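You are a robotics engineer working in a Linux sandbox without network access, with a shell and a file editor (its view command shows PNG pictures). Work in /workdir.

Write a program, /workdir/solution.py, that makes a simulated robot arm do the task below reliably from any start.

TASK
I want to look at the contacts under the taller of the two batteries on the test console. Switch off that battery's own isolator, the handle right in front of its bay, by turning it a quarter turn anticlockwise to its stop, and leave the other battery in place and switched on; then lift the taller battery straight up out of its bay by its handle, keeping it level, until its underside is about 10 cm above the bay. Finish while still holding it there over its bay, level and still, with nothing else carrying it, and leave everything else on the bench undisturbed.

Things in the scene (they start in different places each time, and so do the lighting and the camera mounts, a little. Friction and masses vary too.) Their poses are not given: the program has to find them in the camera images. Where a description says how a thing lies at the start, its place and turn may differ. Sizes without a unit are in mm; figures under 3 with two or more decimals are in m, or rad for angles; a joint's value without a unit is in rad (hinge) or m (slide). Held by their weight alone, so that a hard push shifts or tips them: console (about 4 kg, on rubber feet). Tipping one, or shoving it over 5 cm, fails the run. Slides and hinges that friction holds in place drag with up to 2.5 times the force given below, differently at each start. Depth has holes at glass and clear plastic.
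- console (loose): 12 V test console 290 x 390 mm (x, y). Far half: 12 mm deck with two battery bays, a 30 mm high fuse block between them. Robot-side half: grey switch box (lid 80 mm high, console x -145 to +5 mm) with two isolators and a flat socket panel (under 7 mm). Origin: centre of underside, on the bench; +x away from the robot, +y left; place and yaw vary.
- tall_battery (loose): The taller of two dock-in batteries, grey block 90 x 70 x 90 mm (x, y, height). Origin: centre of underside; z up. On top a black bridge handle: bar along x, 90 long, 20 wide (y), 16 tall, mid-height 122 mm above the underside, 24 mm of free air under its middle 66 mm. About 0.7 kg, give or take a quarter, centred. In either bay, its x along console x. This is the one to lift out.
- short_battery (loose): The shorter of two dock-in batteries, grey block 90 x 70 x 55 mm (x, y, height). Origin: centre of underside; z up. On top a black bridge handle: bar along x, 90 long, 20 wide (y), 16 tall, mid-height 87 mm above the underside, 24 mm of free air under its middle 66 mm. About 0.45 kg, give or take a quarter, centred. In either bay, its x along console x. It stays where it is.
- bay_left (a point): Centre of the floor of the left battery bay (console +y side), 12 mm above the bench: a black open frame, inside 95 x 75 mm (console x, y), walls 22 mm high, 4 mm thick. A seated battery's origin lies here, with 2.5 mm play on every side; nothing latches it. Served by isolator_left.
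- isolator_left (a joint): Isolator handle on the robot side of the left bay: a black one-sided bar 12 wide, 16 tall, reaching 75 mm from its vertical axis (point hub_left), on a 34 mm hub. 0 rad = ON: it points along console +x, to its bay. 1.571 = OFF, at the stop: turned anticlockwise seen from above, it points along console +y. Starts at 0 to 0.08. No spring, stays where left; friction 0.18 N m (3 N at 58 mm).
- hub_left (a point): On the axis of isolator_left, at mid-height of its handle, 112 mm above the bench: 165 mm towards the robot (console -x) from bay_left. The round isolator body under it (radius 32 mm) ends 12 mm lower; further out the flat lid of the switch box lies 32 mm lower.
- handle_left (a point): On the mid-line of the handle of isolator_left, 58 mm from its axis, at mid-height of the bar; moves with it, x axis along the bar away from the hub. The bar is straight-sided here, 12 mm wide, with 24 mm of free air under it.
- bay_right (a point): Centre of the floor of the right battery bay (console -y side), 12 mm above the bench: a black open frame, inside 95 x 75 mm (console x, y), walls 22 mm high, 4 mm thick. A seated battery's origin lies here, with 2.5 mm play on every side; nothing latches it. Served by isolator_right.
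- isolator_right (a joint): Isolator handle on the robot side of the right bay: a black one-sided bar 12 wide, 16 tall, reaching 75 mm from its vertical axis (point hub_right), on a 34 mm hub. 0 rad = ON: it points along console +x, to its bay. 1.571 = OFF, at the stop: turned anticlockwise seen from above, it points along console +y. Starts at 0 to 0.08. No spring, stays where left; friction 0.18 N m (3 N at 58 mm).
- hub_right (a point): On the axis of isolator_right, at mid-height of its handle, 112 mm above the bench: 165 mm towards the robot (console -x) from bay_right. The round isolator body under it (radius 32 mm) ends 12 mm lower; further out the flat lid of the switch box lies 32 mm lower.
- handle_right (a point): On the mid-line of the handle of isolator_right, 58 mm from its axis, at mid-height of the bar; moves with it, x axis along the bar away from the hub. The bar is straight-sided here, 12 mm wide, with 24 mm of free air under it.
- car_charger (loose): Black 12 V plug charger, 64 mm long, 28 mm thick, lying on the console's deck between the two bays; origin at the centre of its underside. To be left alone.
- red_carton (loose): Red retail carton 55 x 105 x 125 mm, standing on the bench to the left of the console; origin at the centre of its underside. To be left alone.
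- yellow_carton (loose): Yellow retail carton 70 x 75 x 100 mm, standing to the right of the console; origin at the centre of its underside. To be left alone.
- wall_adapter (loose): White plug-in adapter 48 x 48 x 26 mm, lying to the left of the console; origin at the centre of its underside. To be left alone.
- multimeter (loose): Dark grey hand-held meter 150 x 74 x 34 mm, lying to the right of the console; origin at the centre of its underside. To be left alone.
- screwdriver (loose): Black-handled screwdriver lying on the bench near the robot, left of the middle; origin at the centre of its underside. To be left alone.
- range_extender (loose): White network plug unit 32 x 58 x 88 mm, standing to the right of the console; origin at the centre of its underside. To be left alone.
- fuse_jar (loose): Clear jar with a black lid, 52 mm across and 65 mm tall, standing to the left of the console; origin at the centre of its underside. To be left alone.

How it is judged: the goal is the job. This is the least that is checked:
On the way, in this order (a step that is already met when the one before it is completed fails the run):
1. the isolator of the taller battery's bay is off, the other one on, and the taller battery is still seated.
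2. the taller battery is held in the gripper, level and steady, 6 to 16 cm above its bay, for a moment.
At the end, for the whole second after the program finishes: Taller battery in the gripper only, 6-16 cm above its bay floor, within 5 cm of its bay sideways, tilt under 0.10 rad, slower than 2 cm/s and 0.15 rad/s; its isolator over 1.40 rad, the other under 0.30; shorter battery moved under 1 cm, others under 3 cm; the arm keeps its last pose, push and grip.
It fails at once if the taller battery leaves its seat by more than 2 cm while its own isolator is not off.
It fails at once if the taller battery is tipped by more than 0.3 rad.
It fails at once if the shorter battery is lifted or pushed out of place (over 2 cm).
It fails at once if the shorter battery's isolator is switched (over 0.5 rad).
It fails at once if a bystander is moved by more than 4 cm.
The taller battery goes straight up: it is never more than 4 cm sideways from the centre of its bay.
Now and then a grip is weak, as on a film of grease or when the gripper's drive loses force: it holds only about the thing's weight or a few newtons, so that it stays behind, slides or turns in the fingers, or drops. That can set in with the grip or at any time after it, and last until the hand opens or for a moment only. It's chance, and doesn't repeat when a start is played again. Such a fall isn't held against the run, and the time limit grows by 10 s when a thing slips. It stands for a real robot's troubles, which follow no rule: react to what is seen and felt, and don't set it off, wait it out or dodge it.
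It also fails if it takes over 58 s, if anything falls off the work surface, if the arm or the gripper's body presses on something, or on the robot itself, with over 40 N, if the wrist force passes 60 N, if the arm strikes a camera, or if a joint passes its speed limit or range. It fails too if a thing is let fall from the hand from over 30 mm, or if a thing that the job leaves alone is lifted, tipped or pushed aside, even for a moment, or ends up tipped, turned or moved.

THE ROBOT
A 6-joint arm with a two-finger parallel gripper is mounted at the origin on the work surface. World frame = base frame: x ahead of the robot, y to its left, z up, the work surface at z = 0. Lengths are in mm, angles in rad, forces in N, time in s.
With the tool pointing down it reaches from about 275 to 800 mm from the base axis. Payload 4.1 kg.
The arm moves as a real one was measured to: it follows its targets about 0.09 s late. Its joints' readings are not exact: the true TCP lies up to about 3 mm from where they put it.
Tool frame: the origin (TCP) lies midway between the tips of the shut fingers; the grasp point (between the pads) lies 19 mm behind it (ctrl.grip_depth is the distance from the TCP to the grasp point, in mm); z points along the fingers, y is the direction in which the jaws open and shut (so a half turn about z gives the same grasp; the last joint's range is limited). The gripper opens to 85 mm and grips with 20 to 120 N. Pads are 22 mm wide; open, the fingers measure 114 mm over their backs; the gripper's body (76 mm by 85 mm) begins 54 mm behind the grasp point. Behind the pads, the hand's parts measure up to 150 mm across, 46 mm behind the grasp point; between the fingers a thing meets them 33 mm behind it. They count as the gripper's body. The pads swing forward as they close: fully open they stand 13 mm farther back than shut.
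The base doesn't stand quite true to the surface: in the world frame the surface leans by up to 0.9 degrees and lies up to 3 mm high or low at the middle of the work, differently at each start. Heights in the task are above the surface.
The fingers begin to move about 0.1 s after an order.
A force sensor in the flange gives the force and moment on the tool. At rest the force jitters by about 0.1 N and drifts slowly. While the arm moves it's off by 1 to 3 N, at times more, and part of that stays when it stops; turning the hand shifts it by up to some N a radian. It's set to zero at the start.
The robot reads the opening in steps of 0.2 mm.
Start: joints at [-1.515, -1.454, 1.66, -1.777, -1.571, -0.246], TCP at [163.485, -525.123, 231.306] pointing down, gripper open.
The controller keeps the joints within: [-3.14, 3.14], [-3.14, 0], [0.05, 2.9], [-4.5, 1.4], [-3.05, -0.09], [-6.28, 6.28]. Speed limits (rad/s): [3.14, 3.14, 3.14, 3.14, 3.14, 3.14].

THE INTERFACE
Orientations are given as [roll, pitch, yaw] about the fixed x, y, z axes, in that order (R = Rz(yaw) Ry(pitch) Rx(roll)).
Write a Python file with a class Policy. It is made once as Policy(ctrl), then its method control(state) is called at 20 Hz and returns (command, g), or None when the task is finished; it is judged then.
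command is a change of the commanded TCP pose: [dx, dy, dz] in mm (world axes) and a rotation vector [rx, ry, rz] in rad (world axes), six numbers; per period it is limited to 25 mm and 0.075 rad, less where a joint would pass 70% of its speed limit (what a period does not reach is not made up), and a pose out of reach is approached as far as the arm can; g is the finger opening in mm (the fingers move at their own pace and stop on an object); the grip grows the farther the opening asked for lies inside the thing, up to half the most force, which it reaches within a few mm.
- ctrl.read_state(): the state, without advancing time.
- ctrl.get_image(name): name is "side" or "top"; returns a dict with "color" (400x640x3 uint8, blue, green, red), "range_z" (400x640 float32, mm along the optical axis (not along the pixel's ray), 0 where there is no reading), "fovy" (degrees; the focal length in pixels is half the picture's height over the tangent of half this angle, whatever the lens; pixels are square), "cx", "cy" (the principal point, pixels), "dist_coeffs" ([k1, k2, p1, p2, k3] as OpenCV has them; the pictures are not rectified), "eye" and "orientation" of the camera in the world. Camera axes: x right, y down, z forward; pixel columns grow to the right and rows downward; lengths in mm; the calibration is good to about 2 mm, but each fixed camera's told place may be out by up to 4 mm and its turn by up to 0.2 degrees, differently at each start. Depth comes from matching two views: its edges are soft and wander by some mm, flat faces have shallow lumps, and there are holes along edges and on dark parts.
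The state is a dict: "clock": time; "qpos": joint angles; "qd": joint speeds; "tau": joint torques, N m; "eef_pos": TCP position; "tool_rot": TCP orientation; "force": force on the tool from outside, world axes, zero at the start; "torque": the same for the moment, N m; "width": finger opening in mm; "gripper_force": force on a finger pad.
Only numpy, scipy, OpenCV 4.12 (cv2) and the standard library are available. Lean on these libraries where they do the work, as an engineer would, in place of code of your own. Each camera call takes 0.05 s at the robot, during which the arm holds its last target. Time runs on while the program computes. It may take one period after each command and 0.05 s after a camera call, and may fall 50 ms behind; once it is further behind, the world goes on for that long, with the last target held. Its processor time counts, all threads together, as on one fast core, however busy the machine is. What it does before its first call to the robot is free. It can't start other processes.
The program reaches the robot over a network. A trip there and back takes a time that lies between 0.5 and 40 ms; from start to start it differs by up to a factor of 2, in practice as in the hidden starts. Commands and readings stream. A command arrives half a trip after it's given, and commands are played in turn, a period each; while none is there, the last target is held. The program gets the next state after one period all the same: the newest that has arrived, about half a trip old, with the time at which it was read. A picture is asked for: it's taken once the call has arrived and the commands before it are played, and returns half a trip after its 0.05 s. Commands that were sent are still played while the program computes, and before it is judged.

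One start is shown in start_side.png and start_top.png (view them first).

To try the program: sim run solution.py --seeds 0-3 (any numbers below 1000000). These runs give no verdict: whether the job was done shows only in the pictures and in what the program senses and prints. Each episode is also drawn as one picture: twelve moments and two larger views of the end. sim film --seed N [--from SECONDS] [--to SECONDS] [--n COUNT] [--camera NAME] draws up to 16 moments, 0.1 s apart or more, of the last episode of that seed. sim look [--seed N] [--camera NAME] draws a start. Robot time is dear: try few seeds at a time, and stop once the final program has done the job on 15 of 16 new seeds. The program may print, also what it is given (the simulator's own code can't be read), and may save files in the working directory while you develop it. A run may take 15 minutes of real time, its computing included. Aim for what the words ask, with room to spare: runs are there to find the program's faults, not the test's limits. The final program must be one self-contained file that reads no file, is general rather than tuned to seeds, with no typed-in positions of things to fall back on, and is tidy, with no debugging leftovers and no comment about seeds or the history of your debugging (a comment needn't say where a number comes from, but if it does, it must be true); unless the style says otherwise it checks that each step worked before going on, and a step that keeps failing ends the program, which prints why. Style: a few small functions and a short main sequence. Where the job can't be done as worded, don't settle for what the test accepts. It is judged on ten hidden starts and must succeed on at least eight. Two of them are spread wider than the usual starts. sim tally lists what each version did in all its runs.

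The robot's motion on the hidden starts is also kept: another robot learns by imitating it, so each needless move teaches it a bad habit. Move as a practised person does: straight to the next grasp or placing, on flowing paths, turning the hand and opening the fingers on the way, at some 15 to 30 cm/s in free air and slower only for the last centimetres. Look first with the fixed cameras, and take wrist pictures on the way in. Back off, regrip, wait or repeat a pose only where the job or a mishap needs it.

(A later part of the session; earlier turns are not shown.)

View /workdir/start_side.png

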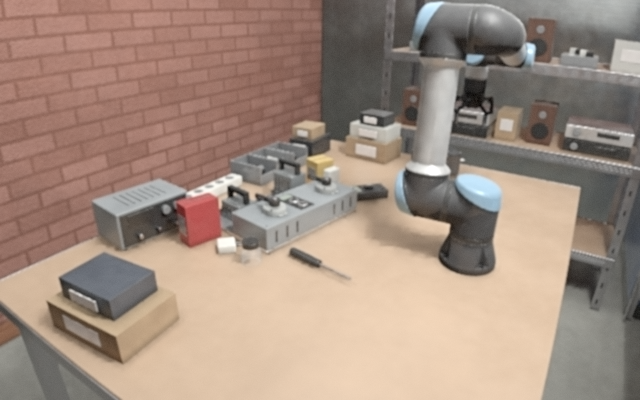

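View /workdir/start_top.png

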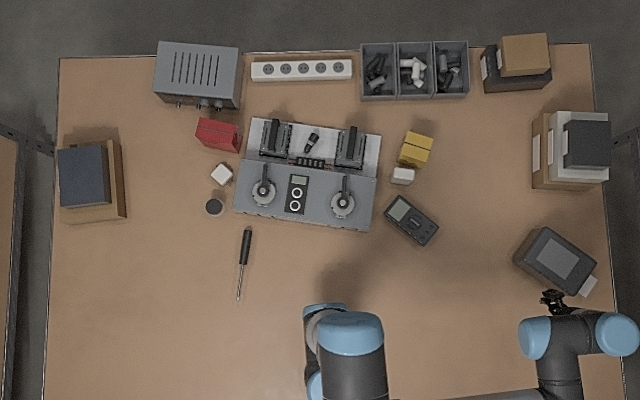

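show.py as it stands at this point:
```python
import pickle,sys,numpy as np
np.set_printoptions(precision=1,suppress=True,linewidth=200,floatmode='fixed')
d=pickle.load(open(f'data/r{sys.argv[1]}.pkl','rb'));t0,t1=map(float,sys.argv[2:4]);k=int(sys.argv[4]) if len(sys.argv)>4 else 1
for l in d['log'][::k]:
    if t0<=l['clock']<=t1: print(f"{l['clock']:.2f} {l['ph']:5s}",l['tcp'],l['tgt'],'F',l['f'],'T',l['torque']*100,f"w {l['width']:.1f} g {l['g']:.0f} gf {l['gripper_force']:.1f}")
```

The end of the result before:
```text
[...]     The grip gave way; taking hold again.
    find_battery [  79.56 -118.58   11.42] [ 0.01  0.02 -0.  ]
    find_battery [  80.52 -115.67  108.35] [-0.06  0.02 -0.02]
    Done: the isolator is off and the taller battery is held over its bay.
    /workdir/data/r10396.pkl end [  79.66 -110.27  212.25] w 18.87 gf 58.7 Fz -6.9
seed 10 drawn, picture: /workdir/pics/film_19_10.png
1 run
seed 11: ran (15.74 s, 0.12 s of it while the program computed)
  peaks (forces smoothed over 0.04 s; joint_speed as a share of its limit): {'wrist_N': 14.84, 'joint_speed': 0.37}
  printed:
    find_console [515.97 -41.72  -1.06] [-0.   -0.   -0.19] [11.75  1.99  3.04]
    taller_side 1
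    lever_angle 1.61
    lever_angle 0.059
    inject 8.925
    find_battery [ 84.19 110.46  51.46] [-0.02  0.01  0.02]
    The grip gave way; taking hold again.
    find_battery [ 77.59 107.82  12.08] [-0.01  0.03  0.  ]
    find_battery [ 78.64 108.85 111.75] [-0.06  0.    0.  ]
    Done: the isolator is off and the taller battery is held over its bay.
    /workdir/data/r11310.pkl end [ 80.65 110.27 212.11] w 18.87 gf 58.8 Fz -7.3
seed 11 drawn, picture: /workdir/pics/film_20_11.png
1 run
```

```bash
cd /workdir; python3 show.py 8319 9.3 12.9 | cut -c1-170; echo; python3 show.py 10396 8.5 11.5 ; echo; python3 show.py 9358 9.4 12.5 2; sim film --seed 11 --from 8.8 --to 14 --n 12 --camera side
```

```text
9.34 lift/glide [ 82.6 113.9 188.3] [ 82.8 113.9 203.3] F [ 5.5  0.7 -5.9] T [ 2.2 -2.1 -6.7] w 18.7 g 0 gf 58.7
9.39 lift/glide [ 82.6 113.9 193.9] [ 82.8 113.9 207.0] F [ 6.2  0.5 -5.8] T [ 0.6 -4.5 -7.3] w 18.7 g 0 gf 58.7
9.44 lift/glide [ 82.6 113.9 198.7] [ 82.8 113.9 210.1] F [ 5.0  0.9 -6.8] T [ 0.8 -3.8 -6.3] w 18.7 g 0 gf 58.7
9.49 lift/glide [ 82.6 113.9 202.9] [ 82.8 113.9 212.2] F [ 4.5  1.6 -6.0] T [ 0.2 -4.9 -6.5] w 18.7 g 0 gf 58.7
9.54 lift/glide [ 82.6 113.9 206.5] [ 82.8 113.9 213.0] F [ 5.2  1.0 -6.4] T [ 1.2 -3.2 -8.4] w 18.7 g 0 gf 58.7
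9.59 lift/hold [ 82.9 113.9 212.3] [ 82.8 113.9 213.0] F [5.1 0.5 0.6] T [-0.5 -0.5 -6.6] w 22.3 g 0 gf 0.0
9.71 lift/set_down/glide [ 82.9 113.9 212.9] [ 82.8 113.9 212.3] F [5.4 0.2 0.3] T [ 0.9 -1.2 -4.8] w 29.9 g 0 gf 0.0
9.76 lift/set_down/glide [ 82.8 113.9 213.0] [ 82.8 113.9 210.2] F [ 5.5  0.4 -0.0] T [-0.0 -1.7 -6.2] w 29.9 g 0 gf 0.0
9.81 lift/set_down/glide [ 82.8 113.9 212.7] [ 82.8 113.9 206.6] F [5.7 0.3 0.6] T [ 0.7 -0.1 -6.2] w 29.9 g 0 gf 0.0
9.86 lift/set_down/glide [ 82.9 113.9 211.8] [ 82.8 113.9 201.7] F [5.6 0.6 0.7] T [ 1.7 -1.0 -7.5] w 29.9 g 0 gf 0.0
9.91 lift/set_down/glide [ 82.9 113.9 209.5] [ 82.8 113.9 195.3] F [5.4 0.3 1.0] T [ 0.3 -1.0 -5.6] w 29.9 g 0 gf 0.0
9.96 lift/set_down/glide [ 82.9 113.9 205.8] [ 82.8 113.9 188.0] F [6.1 0.9 1.0] T [ 1.4 -3.3 -6.8] w 29.9 g 0 gf 0.0
10.01 lift/set_down/glide [ 83.0 113.9 200.8] [ 82.8 113.9 180.8] F [5.3 0.8 0.3] T [ 0.3 -1.1 -5.0] w 29.9 g 0 gf 0.0
10.06 lift/set_down/glide [ 83.0 113.9 194.4] [ 82.8 113.9 174.5] F [5.1 0.8 0.2] T [ 1.3 -1.8 -5.3] w 29.9 g 0 gf 0.0
10.11 lift/set_down/glide [ 82.9 113.9 187.4] [ 82.8 113.9 169.0] F [4.7 1.0 0.0] T [-0.3 -0.3 -6.3] w 29.9 g 0 gf 0.0
10.16 lift/set_down/glide [ 82.8 113.9 180.5] [ 82.8 113.9 164.3] F [ 5.3  0.4 -0.5] T [ 1.0 -1.3 -5.9] w 29.9 g 0 gf 0.0
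10.21 lift/set_down/glide [ 82.7 113.9 174.2] [ 82.8 113.9 160.2] F [ 5.3  0.4 -0.6] T [ 1.2 -1.5 -5.3] w 29.9 g 0 gf 0.0
10.26 lift/set_down/glide [ 82.7 113.9 168.7] [ 82.8 113.9 156.6] F [6.4 0.3 0.4] T [ 2.3  1.6 -7.2] w 29.9 g 0 gf 0.0
10.31 lift/set_down/glide [ 82.7 113.9 164.0] [ 82.8 113.9 153.6] F [ 6.0  0.7 -0.4] T [ 1.8 -1.2 -7.1] w 29.9 g 0 gf 0.0
10.36 lift/set_down/glide [ 82.7 113.9 159.9] [ 82.8 113.9 151.5] F [ 5.2  0.6 -0.4] T [ 1.6 -0.1 -6.3] w 29.9 g 0 gf 0.0
10.41 lift/set_down/glide [ 82.7 113.9 156.4] [ 82.8 113.9 150.7] F [ 5.5  0.9 -0.3] T [ 1.3 -0.4 -7.6] w 29.9 g 0 gf 0.0
10.46 lift/set_down/glide [ 82.7 113.9 153.6] [ 82.8 113.9 150.1] F [ 5.3  0.6 -0.2] T [ 1.0 -0.3 -6.1] w 29.9 g 0 gf 0.0
10.51 lift/set_down/glide [ 82.7 113.9 151.7] [ 82.8 113.9 148.8] F [ 5.7  0.4 -0.3] T [ 0.3 -0.4 -5.2] w 29.9 g 0 gf 0.0
10.56 lift/set_down/glide [ 82.7 113.9 150.6] [ 82.8 113.9 147.6] F [5.3 0.4 0.0] T [ 1.1 -2.5 -6.4] w 29.9 g 0 gf 0.0
10.61 lift/set_down/glide [ 82.8 113.9 149.7] [ 82.8 113.9 146.4] F [5.7 0.7 0.8] T [ 3.9 -1.1 -7.3] w 29.9 g 0 gf 0.0
10.66 lift/set_down/glide [ 82.8 113.9 148.7] [ 82.8 113.9 145.2] F [5.6 0.5 1.1] T [ 1.8 -0.6 -7.6] w 29.9 g 0 gf 0.0
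10.71 lift/set_down/glide [ 82.8 113.9 147.5] [ 82.8 113.9 144.0] F [5.5 0.3 0.4] T [ 1.4 -0.4 -6.8] w 29.9 g 0 gf 0.0
10.76 lift/set_down/glide [ 82.8 113.9 146.3] [ 82.8 113.9 142.8] F [5.7 0.3 0.2] T [ 1.6 -1.8 -6.3] w 29.9 g 0 gf 0.0
10.81 lift/set_down/glide [ 82.8 113.9 145.1] [ 82.8 113.9 141.6] F [5.4 0.6 0.3] T [ 1.2 -1.9 -6.6] w 29.9 g 0 gf 0.0
10.86 lift/set_down/glide [ 82.8 113.9 143.9] [ 82.8 113.9 140.4] F [ 5.5 -0.2 -0.2] T [-0.1 -1.5 -4.9] w 29.9 g 0 gf 0.0
10.91 lift/set_down/glide [ 82.8 113.9 142.6] [ 82.8 113.9 139.1] F [ 5.6 -0.0 -0.1] T [ 0.9 -1.8 -6.9] w 29.9 g 0 gf 0.0
10.96 lift/set_down/glide [ 82.8 113.9 141.4] [ 82.8 113.9 137.9] F [5.6 0.2 0.5] T [ 1.1 -0.8 -4.7] w 29.9 g 0 gf 0.0
11.01 lift/set_down/glide [ 82.8 113.9 140.2] [ 82.8 113.9 136.7] F [5.6 1.1 0.3] T [ 2.7 -2.9 -8.8] w 29.9 g 0 gf 0.0
11.06 lift/set_down/glide [ 82.8 113.9 139.0] [ 82.8 113.9 135.5] F [5.4 0.5 0.1] T [ 0.9 -1.1 -5.6] w 29.9 g 0 gf 0.0
11.11 lift/set_down/glide [ 82.8 113.9 137.8] [ 82.8 113.9 134.3] F [ 5.6  0.8 -0.3] T [ 0.2 -2.0 -5.8] w 29.9 g 0 gf 0.0
11.16 lift/set_down/glide [ 82.8 113.9 136.6] [ 82.8 113.9 133.1] F [ 5.5  1.0 -0.5] T [ 1.5 -0.9 -6.2] w 29.9 g 0 gf 0.0
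11.21 lift/set_down/glide [ 82.8 113.9 135.4] [ 82.8 113.9 131.9] F [ 5.3  1.1 -0.2] T [ 0.4 -1.6 -6.5] w 29.9 g 0 gf 0.0
11.26 lift/set_down/glide [ 82.8 113.9 134.2] [ 82.8 113.9 130.7] F [ 5.7  1.0 -0.2] T [-0.1 -2.7 -7.4] w 29.9 g 0 gf 0.0
11.31 lift/set_down/glide [ 82.8 113.9 132.9] [ 82.8 113.9 129.4] F [5.2 1.0 0.2] T [ 1.8 -0.1 -7.4] w 29.9 g 0 gf 0.0
11.36 lift/set_down/glide [ 82.8 113.9 131.7] [ 82.8 113.9 128.2] F [ 5.6  0.0 -0.5] T [ 1.5 -1.1 -6.6] w 29.9 g 0 gf 0.0
11.41 lift/set_down/glide [ 82.8 113.9 130.5] [ 82.8 113.9 127.0] F [ 5.7  0.7 -0.3] T [ 0.6 -2.5 -7.6] w 29.9 g 0 gf 0.0
11.46 lift/set_down/glide [ 82.8 114.0 129.3] [ 82.8 113.9 125.8] F [ 5.5  0.6 -0.4] T [ 1.2 -1.5 -6.8] w 29.9 g 0 gf 0.0
11.51 lift/set_down/glide [ 82.8 113.9 128.1] [ 82.8 113.9 124.6] F [5.4 0.7 0.0] T [ 1.3 -1.8 -5.4] w 29.9 g 0 gf 0.0
11.56 lift/set_down/glide [ 82.8 113.9 126.9] [ 82.8 113.9 123.4] F [ 6.0 -0.1 -0.5] T [ 0.2 -1.4 -5.7] w 29.9 g 0 gf 0.0
11.61 lift/set_down/glide [ 82.8 113.9 125.7] [ 82.8 113.9 122.2] F [ 5.9 -0.2 -0.0] T [ 2.3 -2.8 -5.7] w 29.9 g 0 gf 0.0
11.66 lift/set_down/glide [ 82.8 113.9 124.5] [ 82.8 113.9 121.0] F [ 5.9  0.0 -0.3] T [ 1.5 -1.3 -5.9] w 29.9 g 0 gf 0.0
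11.71 lift/set_down/glide [ 82.8 113.9 123.3] [ 82.8 113.9 119.7] F [ 5.5  0.2 -0.0] T [ 0.4 -1.9 -4.4] w 29.9 g 0 gf 0.0
11.76 lift/set_down/glide [ 82.8 114.0 122.0] [ 82.8 113.9 118.5] F [5.4 0.5 0.4] T [ 1.4 -0.3 -7.3] w 29.9 g 0 gf 0.0
11.81 lift/set_down/glide [ 82.8 113.9 120.8] [ 82.8 113.9 117.3] F [ 5.5 -0.0  0.5] T [ 2.0 -0.6 -4.4] w 29.9 g 0 gf 0.0
11.86 lift/set_down/glide [ 82.8 113.9 119.6] [ 82.8 113.9 116.1] F [ 5.4 -0.0  0.2] T [ 0.1 -1.9 -5.4] w 29.9 g 0 gf 0.0
11.91 lift/set_down/glide [ 82.8 113.9 118.4] [ 82.8 113.9 114.9] F [ 5.4 -0.1  0.2] T [-0.0 -0.7 -5.5] w 29.9 g 0 gf 0.0
11.96 lift/set_down/glide [ 82.8 113.9 117.2] [ 82.8 113.9 113.7] F [5.9 0.2 0.1] T [ 0.9 -0.5 -5.7] w 29.9 g 0 gf 0.0
12.01 lift/set_down/glide [ 82.8 113.9 116.0] [ 82.8 113.9 113.0] F [ 5.1 -0.0  0.0] T [-0.6 -0.5 -4.6] w 29.9 g 0 gf 0.0
12.06 take_hold/reach/glide [ 82.8 113.9 113.5] [ 82.8 113.9 113.0] F [ 4.6  0.2 -0.2] T [-0.1 -1.4 -4.4] w 29.9 g 44 gf 0.0
12.18 take_hold [ 82.7 113.9 113.1] [ 82.8 113.9 113.0] F [4.8 0.2 0.0] T [ 1.2 -0.1 -3.8] w 29.9 g 39 gf 0.0
12.22 take_hold [ 82.7 113.9 113.0] [ 82.8 113.9 113.0] F [ 5.4  0.5 -0.1] T [ 1.5 -0.4 -6.3] w 29.9 g 36 gf 0.0
12.28 take_hold [ 82.8 113.9 112.9] [ 82.8 113.9 113.0] F [ 5.0 -0.0  0.3] T [ 1.1 -2.4 -6.1] w 33.5 g 34 gf 0.0
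12.32 take_hold [ 82.8 113.9 113.0] [ 82.8 113.9 113.0] F [5.2 0.4 0.1] T [ 1.9 -0.9 -5.6] w 38.8 g 32 gf 0.0
12.38 take_hold [ 82.8 113.9 113.0] [ 82.8 113.9 113.0] F [5.4 0.1 0.3] T [ 0.6 -0.4 -4.7] w 36.9 g 29 gf 0.0
12.43 take_hold [ 82.8 113.9 113.0] [ 82.8 113.9 113.0] F [5.0 0.2 0.1] T [ 0.7 -0.0 -5.7] w 34.3 g 26 gf 0.0
12.47 take_hold [ 82.8 113.9 113.0] [ 82.8 113.9 113.0] F [5.2 0.1 0.2] T [ 1.9 -0.6 -7.4] w 31.8 g 24 gf 0.0
12.53 take_hold [ 82.8 113.9 113.0] [ 82.8 113.9 113.0] F [5.3 0.0 0.2] T [ 1.1 -0.3 -6.1] w 29.4 g 22 gf 0.0
12.57 take_hold [ 82.8 113.9 113.0] [ 82.8 113.9 113.0] F [5.2 0.4 0.2] T [ 1.1 -1.2 -4.0] w 26.9 g 19 gf 0.0
12.62 take_hold [ 82.8 113.9 113.0] [ 82.8 113.9 113.0] F [5.3 0.3 0.2] T [-0.1 -2.1 -5.8] w 24.3 g 16 gf 0.0
12.68 take_hold [ 82.8 113.9 113.0] [ 82.8 113.9 113.0] F [5.1 0.1 0.4] T [ 2.7 -1.9 -5.1] w 21.9 g 14 gf 0.1
12.72 take_hold/glide [ 82.8 113.8 113.0] [ 82.8 114.2 113.0] F [5.5 2.6 2.1] T [ 50.4   4.5 -12.2] w 19.6 g 0 gf 19.0
12.78 lift/glide [ 82.9 113.9 113.1] [ 82.8 114.2 113.8] F [ 5.2 -0.4  2.0] T [-13.1  15.2  -8.3] w 18.7 g 0 gf 58.4
12.82 lift/glide [ 82.8 114.0 113.2] [ 82.8 114.2 115.9] F [ 5.2 -1.2  1.4] T [-22.0   5.6  -6.3] w 18.7 g 0 gf 58.4
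12.88 lift/glide [ 82.8 114.1 113.3] [ 82.8 114.2 119.6] F [ 6.1  0.0 -4.5] T [  1.6 -19.3  -6.0] w 18.7 g 0 gf 58.6

8.50 lift/glide [  79.6 -110.3  142.5] [  79.9 -110.4  163.0] F [ 0.7 -2.4 -7.4] T [ 2.9 -7.5  6.9] w 18.9 g 0 gf 58.7
8.55 lift/glide [  79.6 -110.3  149.0] [  79.9 -110.4  169.5] F [ 0.6 -1.8 -7.1] T [ 2.7 -7.2  7.0] w 18.9 g 0 gf 58.7
8.60 lift/glide [  79.6 -110.3  155.4] [  79.9 -110.4  175.9] F [ 0.2 -1.8 -5.9] T [-0.4 -5.1  5.8] w 18.9 g 0 gf 58.7
8.65 lift/glide [  79.6 -110.3  161.8] [  79.9 -110.4  182.3] F [ 0.2 -1.9 -5.9] T [ 3.3 -3.6  5.7] w 18.9 g 0 gf 58.7
8.70 lift/glide [  79.6 -110.3  168.2] [  79.9 -110.4  188.6] F [-0.1 -1.8 -7.0] T [ 2.1 -8.7  3.4] w 18.9 g 0 gf 58.7
8.75 lift/glide [  79.7 -110.3  174.7] [  79.7 -110.3  174.7] F [-0.5 -1.8 -4.2] T [1.9 6.9 4.6] w 20.1 g 0 gf 1.5
8.80 lift/hold [  80.6 -110.5  181.2] [  79.7 -110.3  174.7] F [ 0.5 -1.7  0.5] T [ 6.7 -2.8  7.4] w 20.2 g 0 gf 0.0
8.93 lift/set_down/glide [  79.7 -110.2  176.5] [  79.7 -110.2  176.5] F [ 0.3 -1.6 -1.9] T [3.2 3.8 7.7] w 7.0 g 0 gf 0.0
8.97 release/hold [  79.5 -110.2  174.9] [  79.7 -110.2  176.5] F [ 0.6 -2.0 -0.3] T [0.6 0.4 6.5] w 0.7 g 44 gf 0.0
9.03 release/hold [  79.5 -110.2  175.0] [  79.7 -110.2  176.5] F [ 1.0 -2.0 -0.0] T [ 2.0 -0.1  7.2] w 0.0 g 44 gf 0.0
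9.07 release/hold [  79.7 -110.2  175.9] [  79.7 -110.2  176.5] F [ 1.2 -2.2  0.7] T [2.1 1.3 7.5] w 0.0 g 44 gf 0.0
9.12 release/hold [  79.8 -110.2  176.4] [  79.7 -110.2  176.5] F [ 1.0 -2.3  0.4] T [ 5.1 -0.7  9.3] w 2.4 g 44 gf 0.0
9.18 release/hold [  79.8 -110.2  176.5] [  79.7 -110.2  176.5] F [ 0.8 -2.5 -0.1] T [ 5.9 -1.3  7.9] w 9.5 g 44 gf 0.0
9.22 release/hold [  79.7 -110.2  176.5] [  79.7 -110.2  176.5] F [ 1.0 -2.4 -0.0] T [5.9 0.8 8.7] w 17.0 g 44 gf 0.0
9.28 release/hold [  79.7 -110.2  176.5] [  79.7 -110.2  176.5] F [ 0.9 -2.6 -0.2] T [4.1 0.3 8.6] w 24.5 g 44 gf 0.0
9.32 take_hold/reach/glide [  79.7 -110.2  176.5] [  79.7 -110.2  175.7] F [ 1.0 -2.7  0.0] T [ 5.0 -2.2  8.5] w 32.0 g 44 gf 0.0
9.45 take_hold/reach/glide [  79.7 -110.2  176.5] [  79.7 -110.2  173.6] F [ 0.8 -2.4 -0.2] T [ 3.7 -2.2  8.3] w 44.0 g 44 gf 0.0
9.50 take_hold/reach/glide [  79.8 -110.2  176.3] [  79.7 -110.3  170.0] F [ 0.9 -2.8  0.1] T [ 4.0 -0.2  8.1] w 44.0 g 44 gf 0.0
9.55 take_hold/reach/glide [  79.8 -110.3  175.4] [  79.7 -110.3  165.0] F [ 0.2 -2.1  0.1] T [ 4.6 -2.1  7.7] w 44.0 g 44 gf 0.0
9.60 take_hold/reach/glide [  79.8 -110.3  173.4] [  79.8 -110.3  158.6] F [ 0.5 -1.7  0.3] T [ 3.5 -4.2  4.2] w 44.0 g 44 gf 0.0
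9.65 take_hold/reach/glide [  79.9 -110.3  170.0] [  79.8 -110.3  150.8] F [ 0.0 -1.1  0.5] T [ 2.1 -0.9  4.2] w 44.0 g 44 gf 0.0
9.70 take_hold/reach/glide [  80.0 -110.3  165.1] [  79.8 -110.3  143.4] F [ 0.3 -1.7  1.2] T [1.2 0.5 5.5] w 44.0 g 44 gf 0.0
9.75 take_hold/reach/glide [  80.0 -110.3  158.8] [  79.8 -110.3  137.0] F [ 0.7 -1.9  1.2] T [0.4 0.3 5.0] w 44.0 g 44 gf 0.0
9.80 take_hold/reach/glide [  80.0 -110.3  151.5] [  79.9 -110.3  131.4] F [ 0.2 -2.5  0.4] T [ 1.5 -2.8  7.1] w 44.0 g 44 gf 0.0
9.85 take_hold/reach/glide [  79.9 -110.3  144.2] [  79.9 -110.3  126.6] F [-0.2 -1.6  0.3] T [ 0.9 -1.9  4.6] w 44.0 g 44 gf 0.0
9.90 take_hold/reach/glide [  79.8 -110.3  137.7] [  79.9 -110.3  122.5] F [ 0.5 -1.3 -0.2] T [ 0.9 -1.7  4.4] w 44.0 g 44 gf 0.0
9.95 take_hold/reach/glide [  79.8 -110.3  132.0] [  79.9 -110.3  118.9] F [ 0.6 -1.6 -0.0] T [0.9 1.9 7.9] w 44.0 g 44 gf 0.0
10.00 take_hold/reach/glide [  79.8 -110.3  127.1] [  79.9 -110.4  115.9] F [-0.5 -1.6 -0.5] T [ 1.9 -1.9  2.8] w 44.0 g 44 gf 0.0
10.05 take_hold/reach/glide [  79.8 -110.3  122.9] [  79.9 -110.4  113.7] F [-0.3 -1.6 -0.6] T [ 2.4 -3.6  3.4] w 44.0 g 44 gf 0.0
10.10 take_hold/reach/glide [  79.8 -110.3  119.3] [  79.9 -110.4  113.0] F [-0.2 -1.8 -0.3] T [ 4.1 -2.6  3.1] w 44.0 g 44 gf 0.0
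10.15 take_hold [  79.9 -110.3  116.3] [  79.9 -110.4  113.0] F [ 0.7 -2.2 -0.4] T [ 3.8 -3.0  3.9] w 44.0 g 39 gf 0.0
10.20 take_hold [  79.8 -110.3  114.2] [  79.9 -110.4  113.0] F [ 0.4 -1.5 -0.7] T [ 1.5 -0.5  4.4] w 44.0 g 36 gf 0.0
10.25 take_hold [  79.8 -110.3  113.2] [  79.9 -110.4  113.0] F [ 0.8 -2.0 -0.3] T [ 3.4 -1.0  6.3] w 44.0 g 34 gf 0.0
10.30 take_hold [  79.9 -110.3  112.9] [  79.9 -110.4  113.0] F [ 0.6 -1.5  0.2] T [ 2.1 -1.6  6.2] w 41.7 g 32 gf 0.0
10.35 take_hold [  79.9 -110.4  112.9] [  79.9 -110.4  113.0] F [ 0.4 -1.4 -0.0] T [ 2.8 -0.7  5.0] w 37.2 g 29 gf 0.0
10.40 take_hold [  79.9 -110.3  112.9] [  79.9 -110.4  113.0] F [ 0.5 -1.1  0.2] T [ 2.4 -2.1  4.7] w 34.7 g 26 gf 0.0
10.45 take_hold [  79.9 -110.3  113.0] [  79.9 -110.4  113.0] F [ 0.7 -1.4 -0.2] T [ 2.2 -1.5  3.9] w 32.1 g 24 gf 0.0
10.50 take_hold [  79.9 -110.3  113.0] [  79.9 -110.4  113.0] F [ 0.6 -1.2 -0.1] T [ 2.6 -0.8  5.3] w 29.6 g 22 gf 0.0
10.55 take_hold [  79.9 -110.4  113.0] [  79.9 -110.4  113.0] F [ 0.5 -1.3  0.1] T [ 2.1 -2.2  5.1] w 27.2 g 19 gf 0.0
10.60 take_hold/glide [  80.0 -110.4  113.0] [  79.9 -111.0  113.0] F [ 0.8 -3.2  0.3] T [-40.0  -0.2   4.9] w 24.7 g 0 gf 0.7
10.65 take_hold/glide [  80.0 -110.5  113.1] [  79.9 -112.6  113.0] F [ 0.5 -3.9 -0.1] T [-50.2   2.3   4.8] w 22.1 g 0 gf 0.8
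10.70 take_hold/glide [  80.0 -110.8  113.1] [  79.9 -113.2  113.0] F [ 1.5 -2.3 -3.7] T [-21.2 -18.2   4.4] w 19.7 g 0 gf 11.9
10.75 lift/glide [  80.0 -111.1  113.2] [  79.9 -113.2  113.8] F [-0.1  0.1  3.0] T [44.6  5.3  3.9] w 18.9 g 0 gf 58.4
10.80 lift/glide [  80.0 -112.1  113.2] [  79.9 -113.2  115.9] F [ 0.7 -0.2  2.8] T [40.1 -4.4  6.5] w 18.9 g 0 gf 58.4
10.85 lift/glide [  79.9 -112.8  113.2] [  79.9 -113.2  119.6] F [ 1.0 -1.4 -2.0] T [ 14.3 -11.3   5.3] w 18.9 g 0 gf 58.5
10.90 lift/glide [  79.6 -113.0  113.7] [  79.9 -113.1  124.7] F [-0.0 -2.0 -7.2] T [-5.0  5.0  5.2] w 18.9 g 0 gf 58.7
10.95 lift/glide [  79.4 -113.0  115.4] [  79.9 -113.1  131.0] F [ 0.8 -1.3 -7.8] T [2.0 2.7 4.9] w 18.9 g 0 gf 58.7
11.00 lift/glide [  79.4 -113.0  118.9] [  79.9 -113.0  137.4] F [ 0.2 -0.5 -8.1] T [-1.4 -1.8  4.7] w 18.9 g 0 gf 58.7
11.05 lift/glide [  79.4 -113.0  123.8] [  79.9 -112.9  143.8] F [-0.1 -1.8 -8.3] T [ 4.1 -5.1  3.9] w 18.9 g 0 gf 58.7
11.10 lift/glide [  79.5 -112.9  129.7] [  79.9 -112.8  150.2] F [ 0.4 -1.3 -6.5] T [ 1.6 -3.5  5.3] w 18.9 g 0 gf 58.7
11.15 lift/glide [  79.6 -112.9  136.1] [  79.9 -112.6  156.6] F [ 1.2 -1.7 -6.9] T [ 3.1 -5.5  5.2] w 18.9 g 0 gf 58.7
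11.20 lift/glide [  79.6 -112.8  142.6] [  79.9 -112.5  163.1] F [ 0.6 -1.6 -7.1] T [ 3.9 -4.5  4.9] w 18.9 g 0 gf 58.7
11.25 lift/glide [  79.6 -112.7  149.0] [  79.9 -112.3  169.5] F [-0.0 -1.7 -7.2] T [ 3.0 -7.7  1.9] w 18.9 g 0 gf 58.7
11.30 lift/glide [  79.6 -112.6  155.4] [  79.9 -112.1  175.9] F [ 0.7 -2.1 -7.2] T [ 2.4 -3.5  5.4] w 18.9 g 0 gf 58.7
11.35 lift/glide [  79.6 -112.4  161.9] [  79.9 -111.8  182.3] F [ 0.7 -1.8 -6.8] T [ 3.0 -2.9  6.6] w 18.9 g 0 gf 58.7
11.40 lift/glide [  79.6 -112.2  168.3] [  79.9 -111.6  188.6] F [ 0.7 -1.6 -6.7] T [ 1.4 -2.8  7.3] w 18.9 g 0 gf 58.7
11.45 lift/glide [  79.7 -112.0  174.7] [  79.9 -111.3  194.3] F [ 0.9 -1.6 -7.5] T [ 0.5 -5.3  6.8] w 18.9 g 0 gf 58.7
11.50 lift/glide [  79.7 -111.8  181.1] [  79.9 -111.1  199.1] F [ 0.5 -2.1 -6.5] T [ 3.2 -1.2  5.8] w 18.9 g 0 gf 58.7

9.47 lift/glide [ 77.6 107.2 174.8] [ 77.9 107.2 194.3] F [-0.8  1.7 -7.3] T [-0.5 -3.9 -2.0] w 18.9 g 0 gf 58.7
9.57 lift/glide [ 77.6 107.2 187.4] [ 77.9 107.2 203.3] F [-1.3  2.1 -6.2] T [-0.1 -4.0 -1.1] w 18.9 g 0 gf 58.7
9.67 lift/hold [ 78.0 107.2 196.6] [ 77.7 107.2 193.0] F [ 0.1  2.6 -6.7] T [-0.0  0.6 -2.9] w 19.9 g 0 gf 8.9
9.85 lift/set_down/glide [ 77.2 107.3 192.4] [ 77.7 107.2 190.3] F [-0.3  2.3 -6.6] T [  1.7 -22.9  -2.5] w 19.9 g 0 gf 8.6
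9.95 lift/set_down/glide [ 77.4 107.2 191.4] [ 77.7 107.2 182.1] F [-0.4  2.4 -5.8] T [  0.9 -10.5  -1.7] w 19.9 g 0 gf 8.7
10.05 lift/set_down/glide [ 77.5 107.2 186.2] [ 77.7 107.2 168.8] F [-1.7  2.5 -5.5] T [ 0.5 -8.5 -0.3] w 19.9 g 0 gf 8.7
10.15 lift/set_down/glide [ 77.5 107.2 175.5] [ 77.7 107.2 155.7] F [-1.9  2.4 -6.2] T [-1.6 -6.3 -1.2] w 19.9 g 0 gf 8.7
10.25 lift/set_down/glide [ 77.4 107.2 161.9] [ 77.7 107.2 145.7] F [-0.8  2.7 -7.1] T [ 0.7 -4.8 -4.2] w 19.9 g 0 gf 8.7
10.35 lift/set_down/glide [ 77.2 107.3 150.2] [ 77.7 107.2 138.3] F [-1.1  1.9 -7.6] T [-0.2 -2.5 -1.5] w 19.9 g 0 gf 8.7
10.45 lift/set_down/glide [ 77.2 107.3 141.5] [ 77.7 107.2 133.3] F [-1.4  2.9 -7.0] T [-0.5 -2.4 -1.5] w 19.9 g 0 gf 8.7
10.55 lift/set_down/glide [ 77.2 107.2 135.1] [ 77.7 107.2 131.9] F [-1.1  2.4 -6.9] T [ 0.3 -4.7 -2.5] w 19.9 g 0 gf 8.7
10.65 lift/set_down/glide [ 77.2 107.3 132.0] [ 77.7 107.2 129.5] F [-1.1  2.4 -7.1] T [ 0.5 -2.5 -1.9] w 19.9 g 0 gf 8.7
10.75 lift/set_down/glide [ 77.3 107.2 130.1] [ 77.7 107.2 127.0] F [-1.1  2.4 -6.2] T [-0.6 -3.8 -1.2] w 19.9 g 0 gf 8.7
10.85 lift/set_down/glide [ 77.3 107.2 127.7] [ 77.7 107.2 124.6] F [-1.0  2.4 -5.8] T [ 1.6 -5.4 -3.5] w 19.9 g 0 gf 8.7
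10.95 lift/set_down/glide [ 77.3 107.3 125.3] [ 77.7 107.2 122.2] F [-0.9  2.4 -6.1] T [ 0.6 -3.6 -2.0] w 19.9 g 0 gf 8.7
11.05 lift/set_down/glide [ 77.3 107.2 122.9] [ 77.7 107.2 119.8] F [-1.0  2.5 -6.7] T [ 0.8 -4.2 -1.2] w 19.9 g 0 gf 8.7
11.15 lift/set_down/glide [ 77.3 107.2 120.4] [ 77.7 107.2 117.3] F [-1.7  2.4 -6.5] T [ 0.3 -4.4  0.4] w 19.9 g 0 gf 8.7
11.25 lift/set_down/glide [ 77.3 107.2 118.0] [ 77.7 107.2 114.9] F [-1.0  2.2 -6.3] T [ 0.2 -5.8 -2.4] w 19.9 g 0 gf 8.7
11.35 lift/set_down/glide [ 77.3 107.2 115.6] [ 77.7 107.2 113.0] F [-1.2  2.5 -6.6] T [-0.4 -5.1 -1.8] w 19.9 g 0 gf 8.7
11.45 release/hold [ 77.3 107.2 113.3] [ 77.7 107.2 113.0] F [-1.2  2.4 -6.4] T [ 0.3 -3.2 -2.1] w 19.9 g 44 gf 8.7
11.55 release/hold [ 77.6 107.2 113.0] [ 77.7 107.2 113.0] F [-1.1  2.2 -0.3] T [ 1.1 -0.5 -2.6] w 22.3 g 44 gf 0.0
11.72 take_hold [ 77.6 107.2 113.0] [ 77.9 107.2 113.0] F [-1.3  2.1 -0.4] T [-0.0 -3.9 -0.2] w 43.9 g 39 gf 0.0
11.82 take_hold [ 77.8 107.2 113.0] [ 77.9 107.2 113.0] F [-1.3  2.1 -0.7] T [-0.1 -3.5 -1.2] w 44.0 g 34 gf 0.0
11.93 take_hold [ 77.8 107.2 113.0] [ 77.9 107.2 113.0] F [-1.3  1.9 -0.7] T [ 0.3 -2.4 -4.2] w 37.2 g 29 gf 0.0
12.03 take_hold [ 77.8 107.2 113.0] [ 77.9 107.2 113.0] F [-1.2  2.0 -0.5] T [-0.9 -3.6 -0.6] w 32.1 g 24 gf 0.0
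12.12 take_hold [ 77.8 107.2 113.0] [ 77.9 107.2 113.0] F [-1.2  2.0 -0.6] T [ 1.6 -3.7 -1.6] w 27.2 g 19 gf 0.0
12.22 take_hold [ 77.9 107.2 113.0] [ 77.9 107.2 113.0] F [-1.1  1.9 -0.6] T [-0.8 -4.3 -0.8] w 22.1 g 14 gf 0.0
12.32 lift/glide [ 77.9 107.2 113.1] [ 77.9 107.5 113.8] F [-2.2  1.8  1.6] T [-2.3 21.4  1.2] w 19.0 g 0 gf 58.4
12.43 lift/glide [ 77.8 107.4 113.2] [ 77.9 107.5 119.6] F [-0.8  1.2 -3.8] T [-13.7 -20.0  -0.5] w 19.0 g 0 gf 58.5
picture: /workdir/pics/part_0_11.png
```

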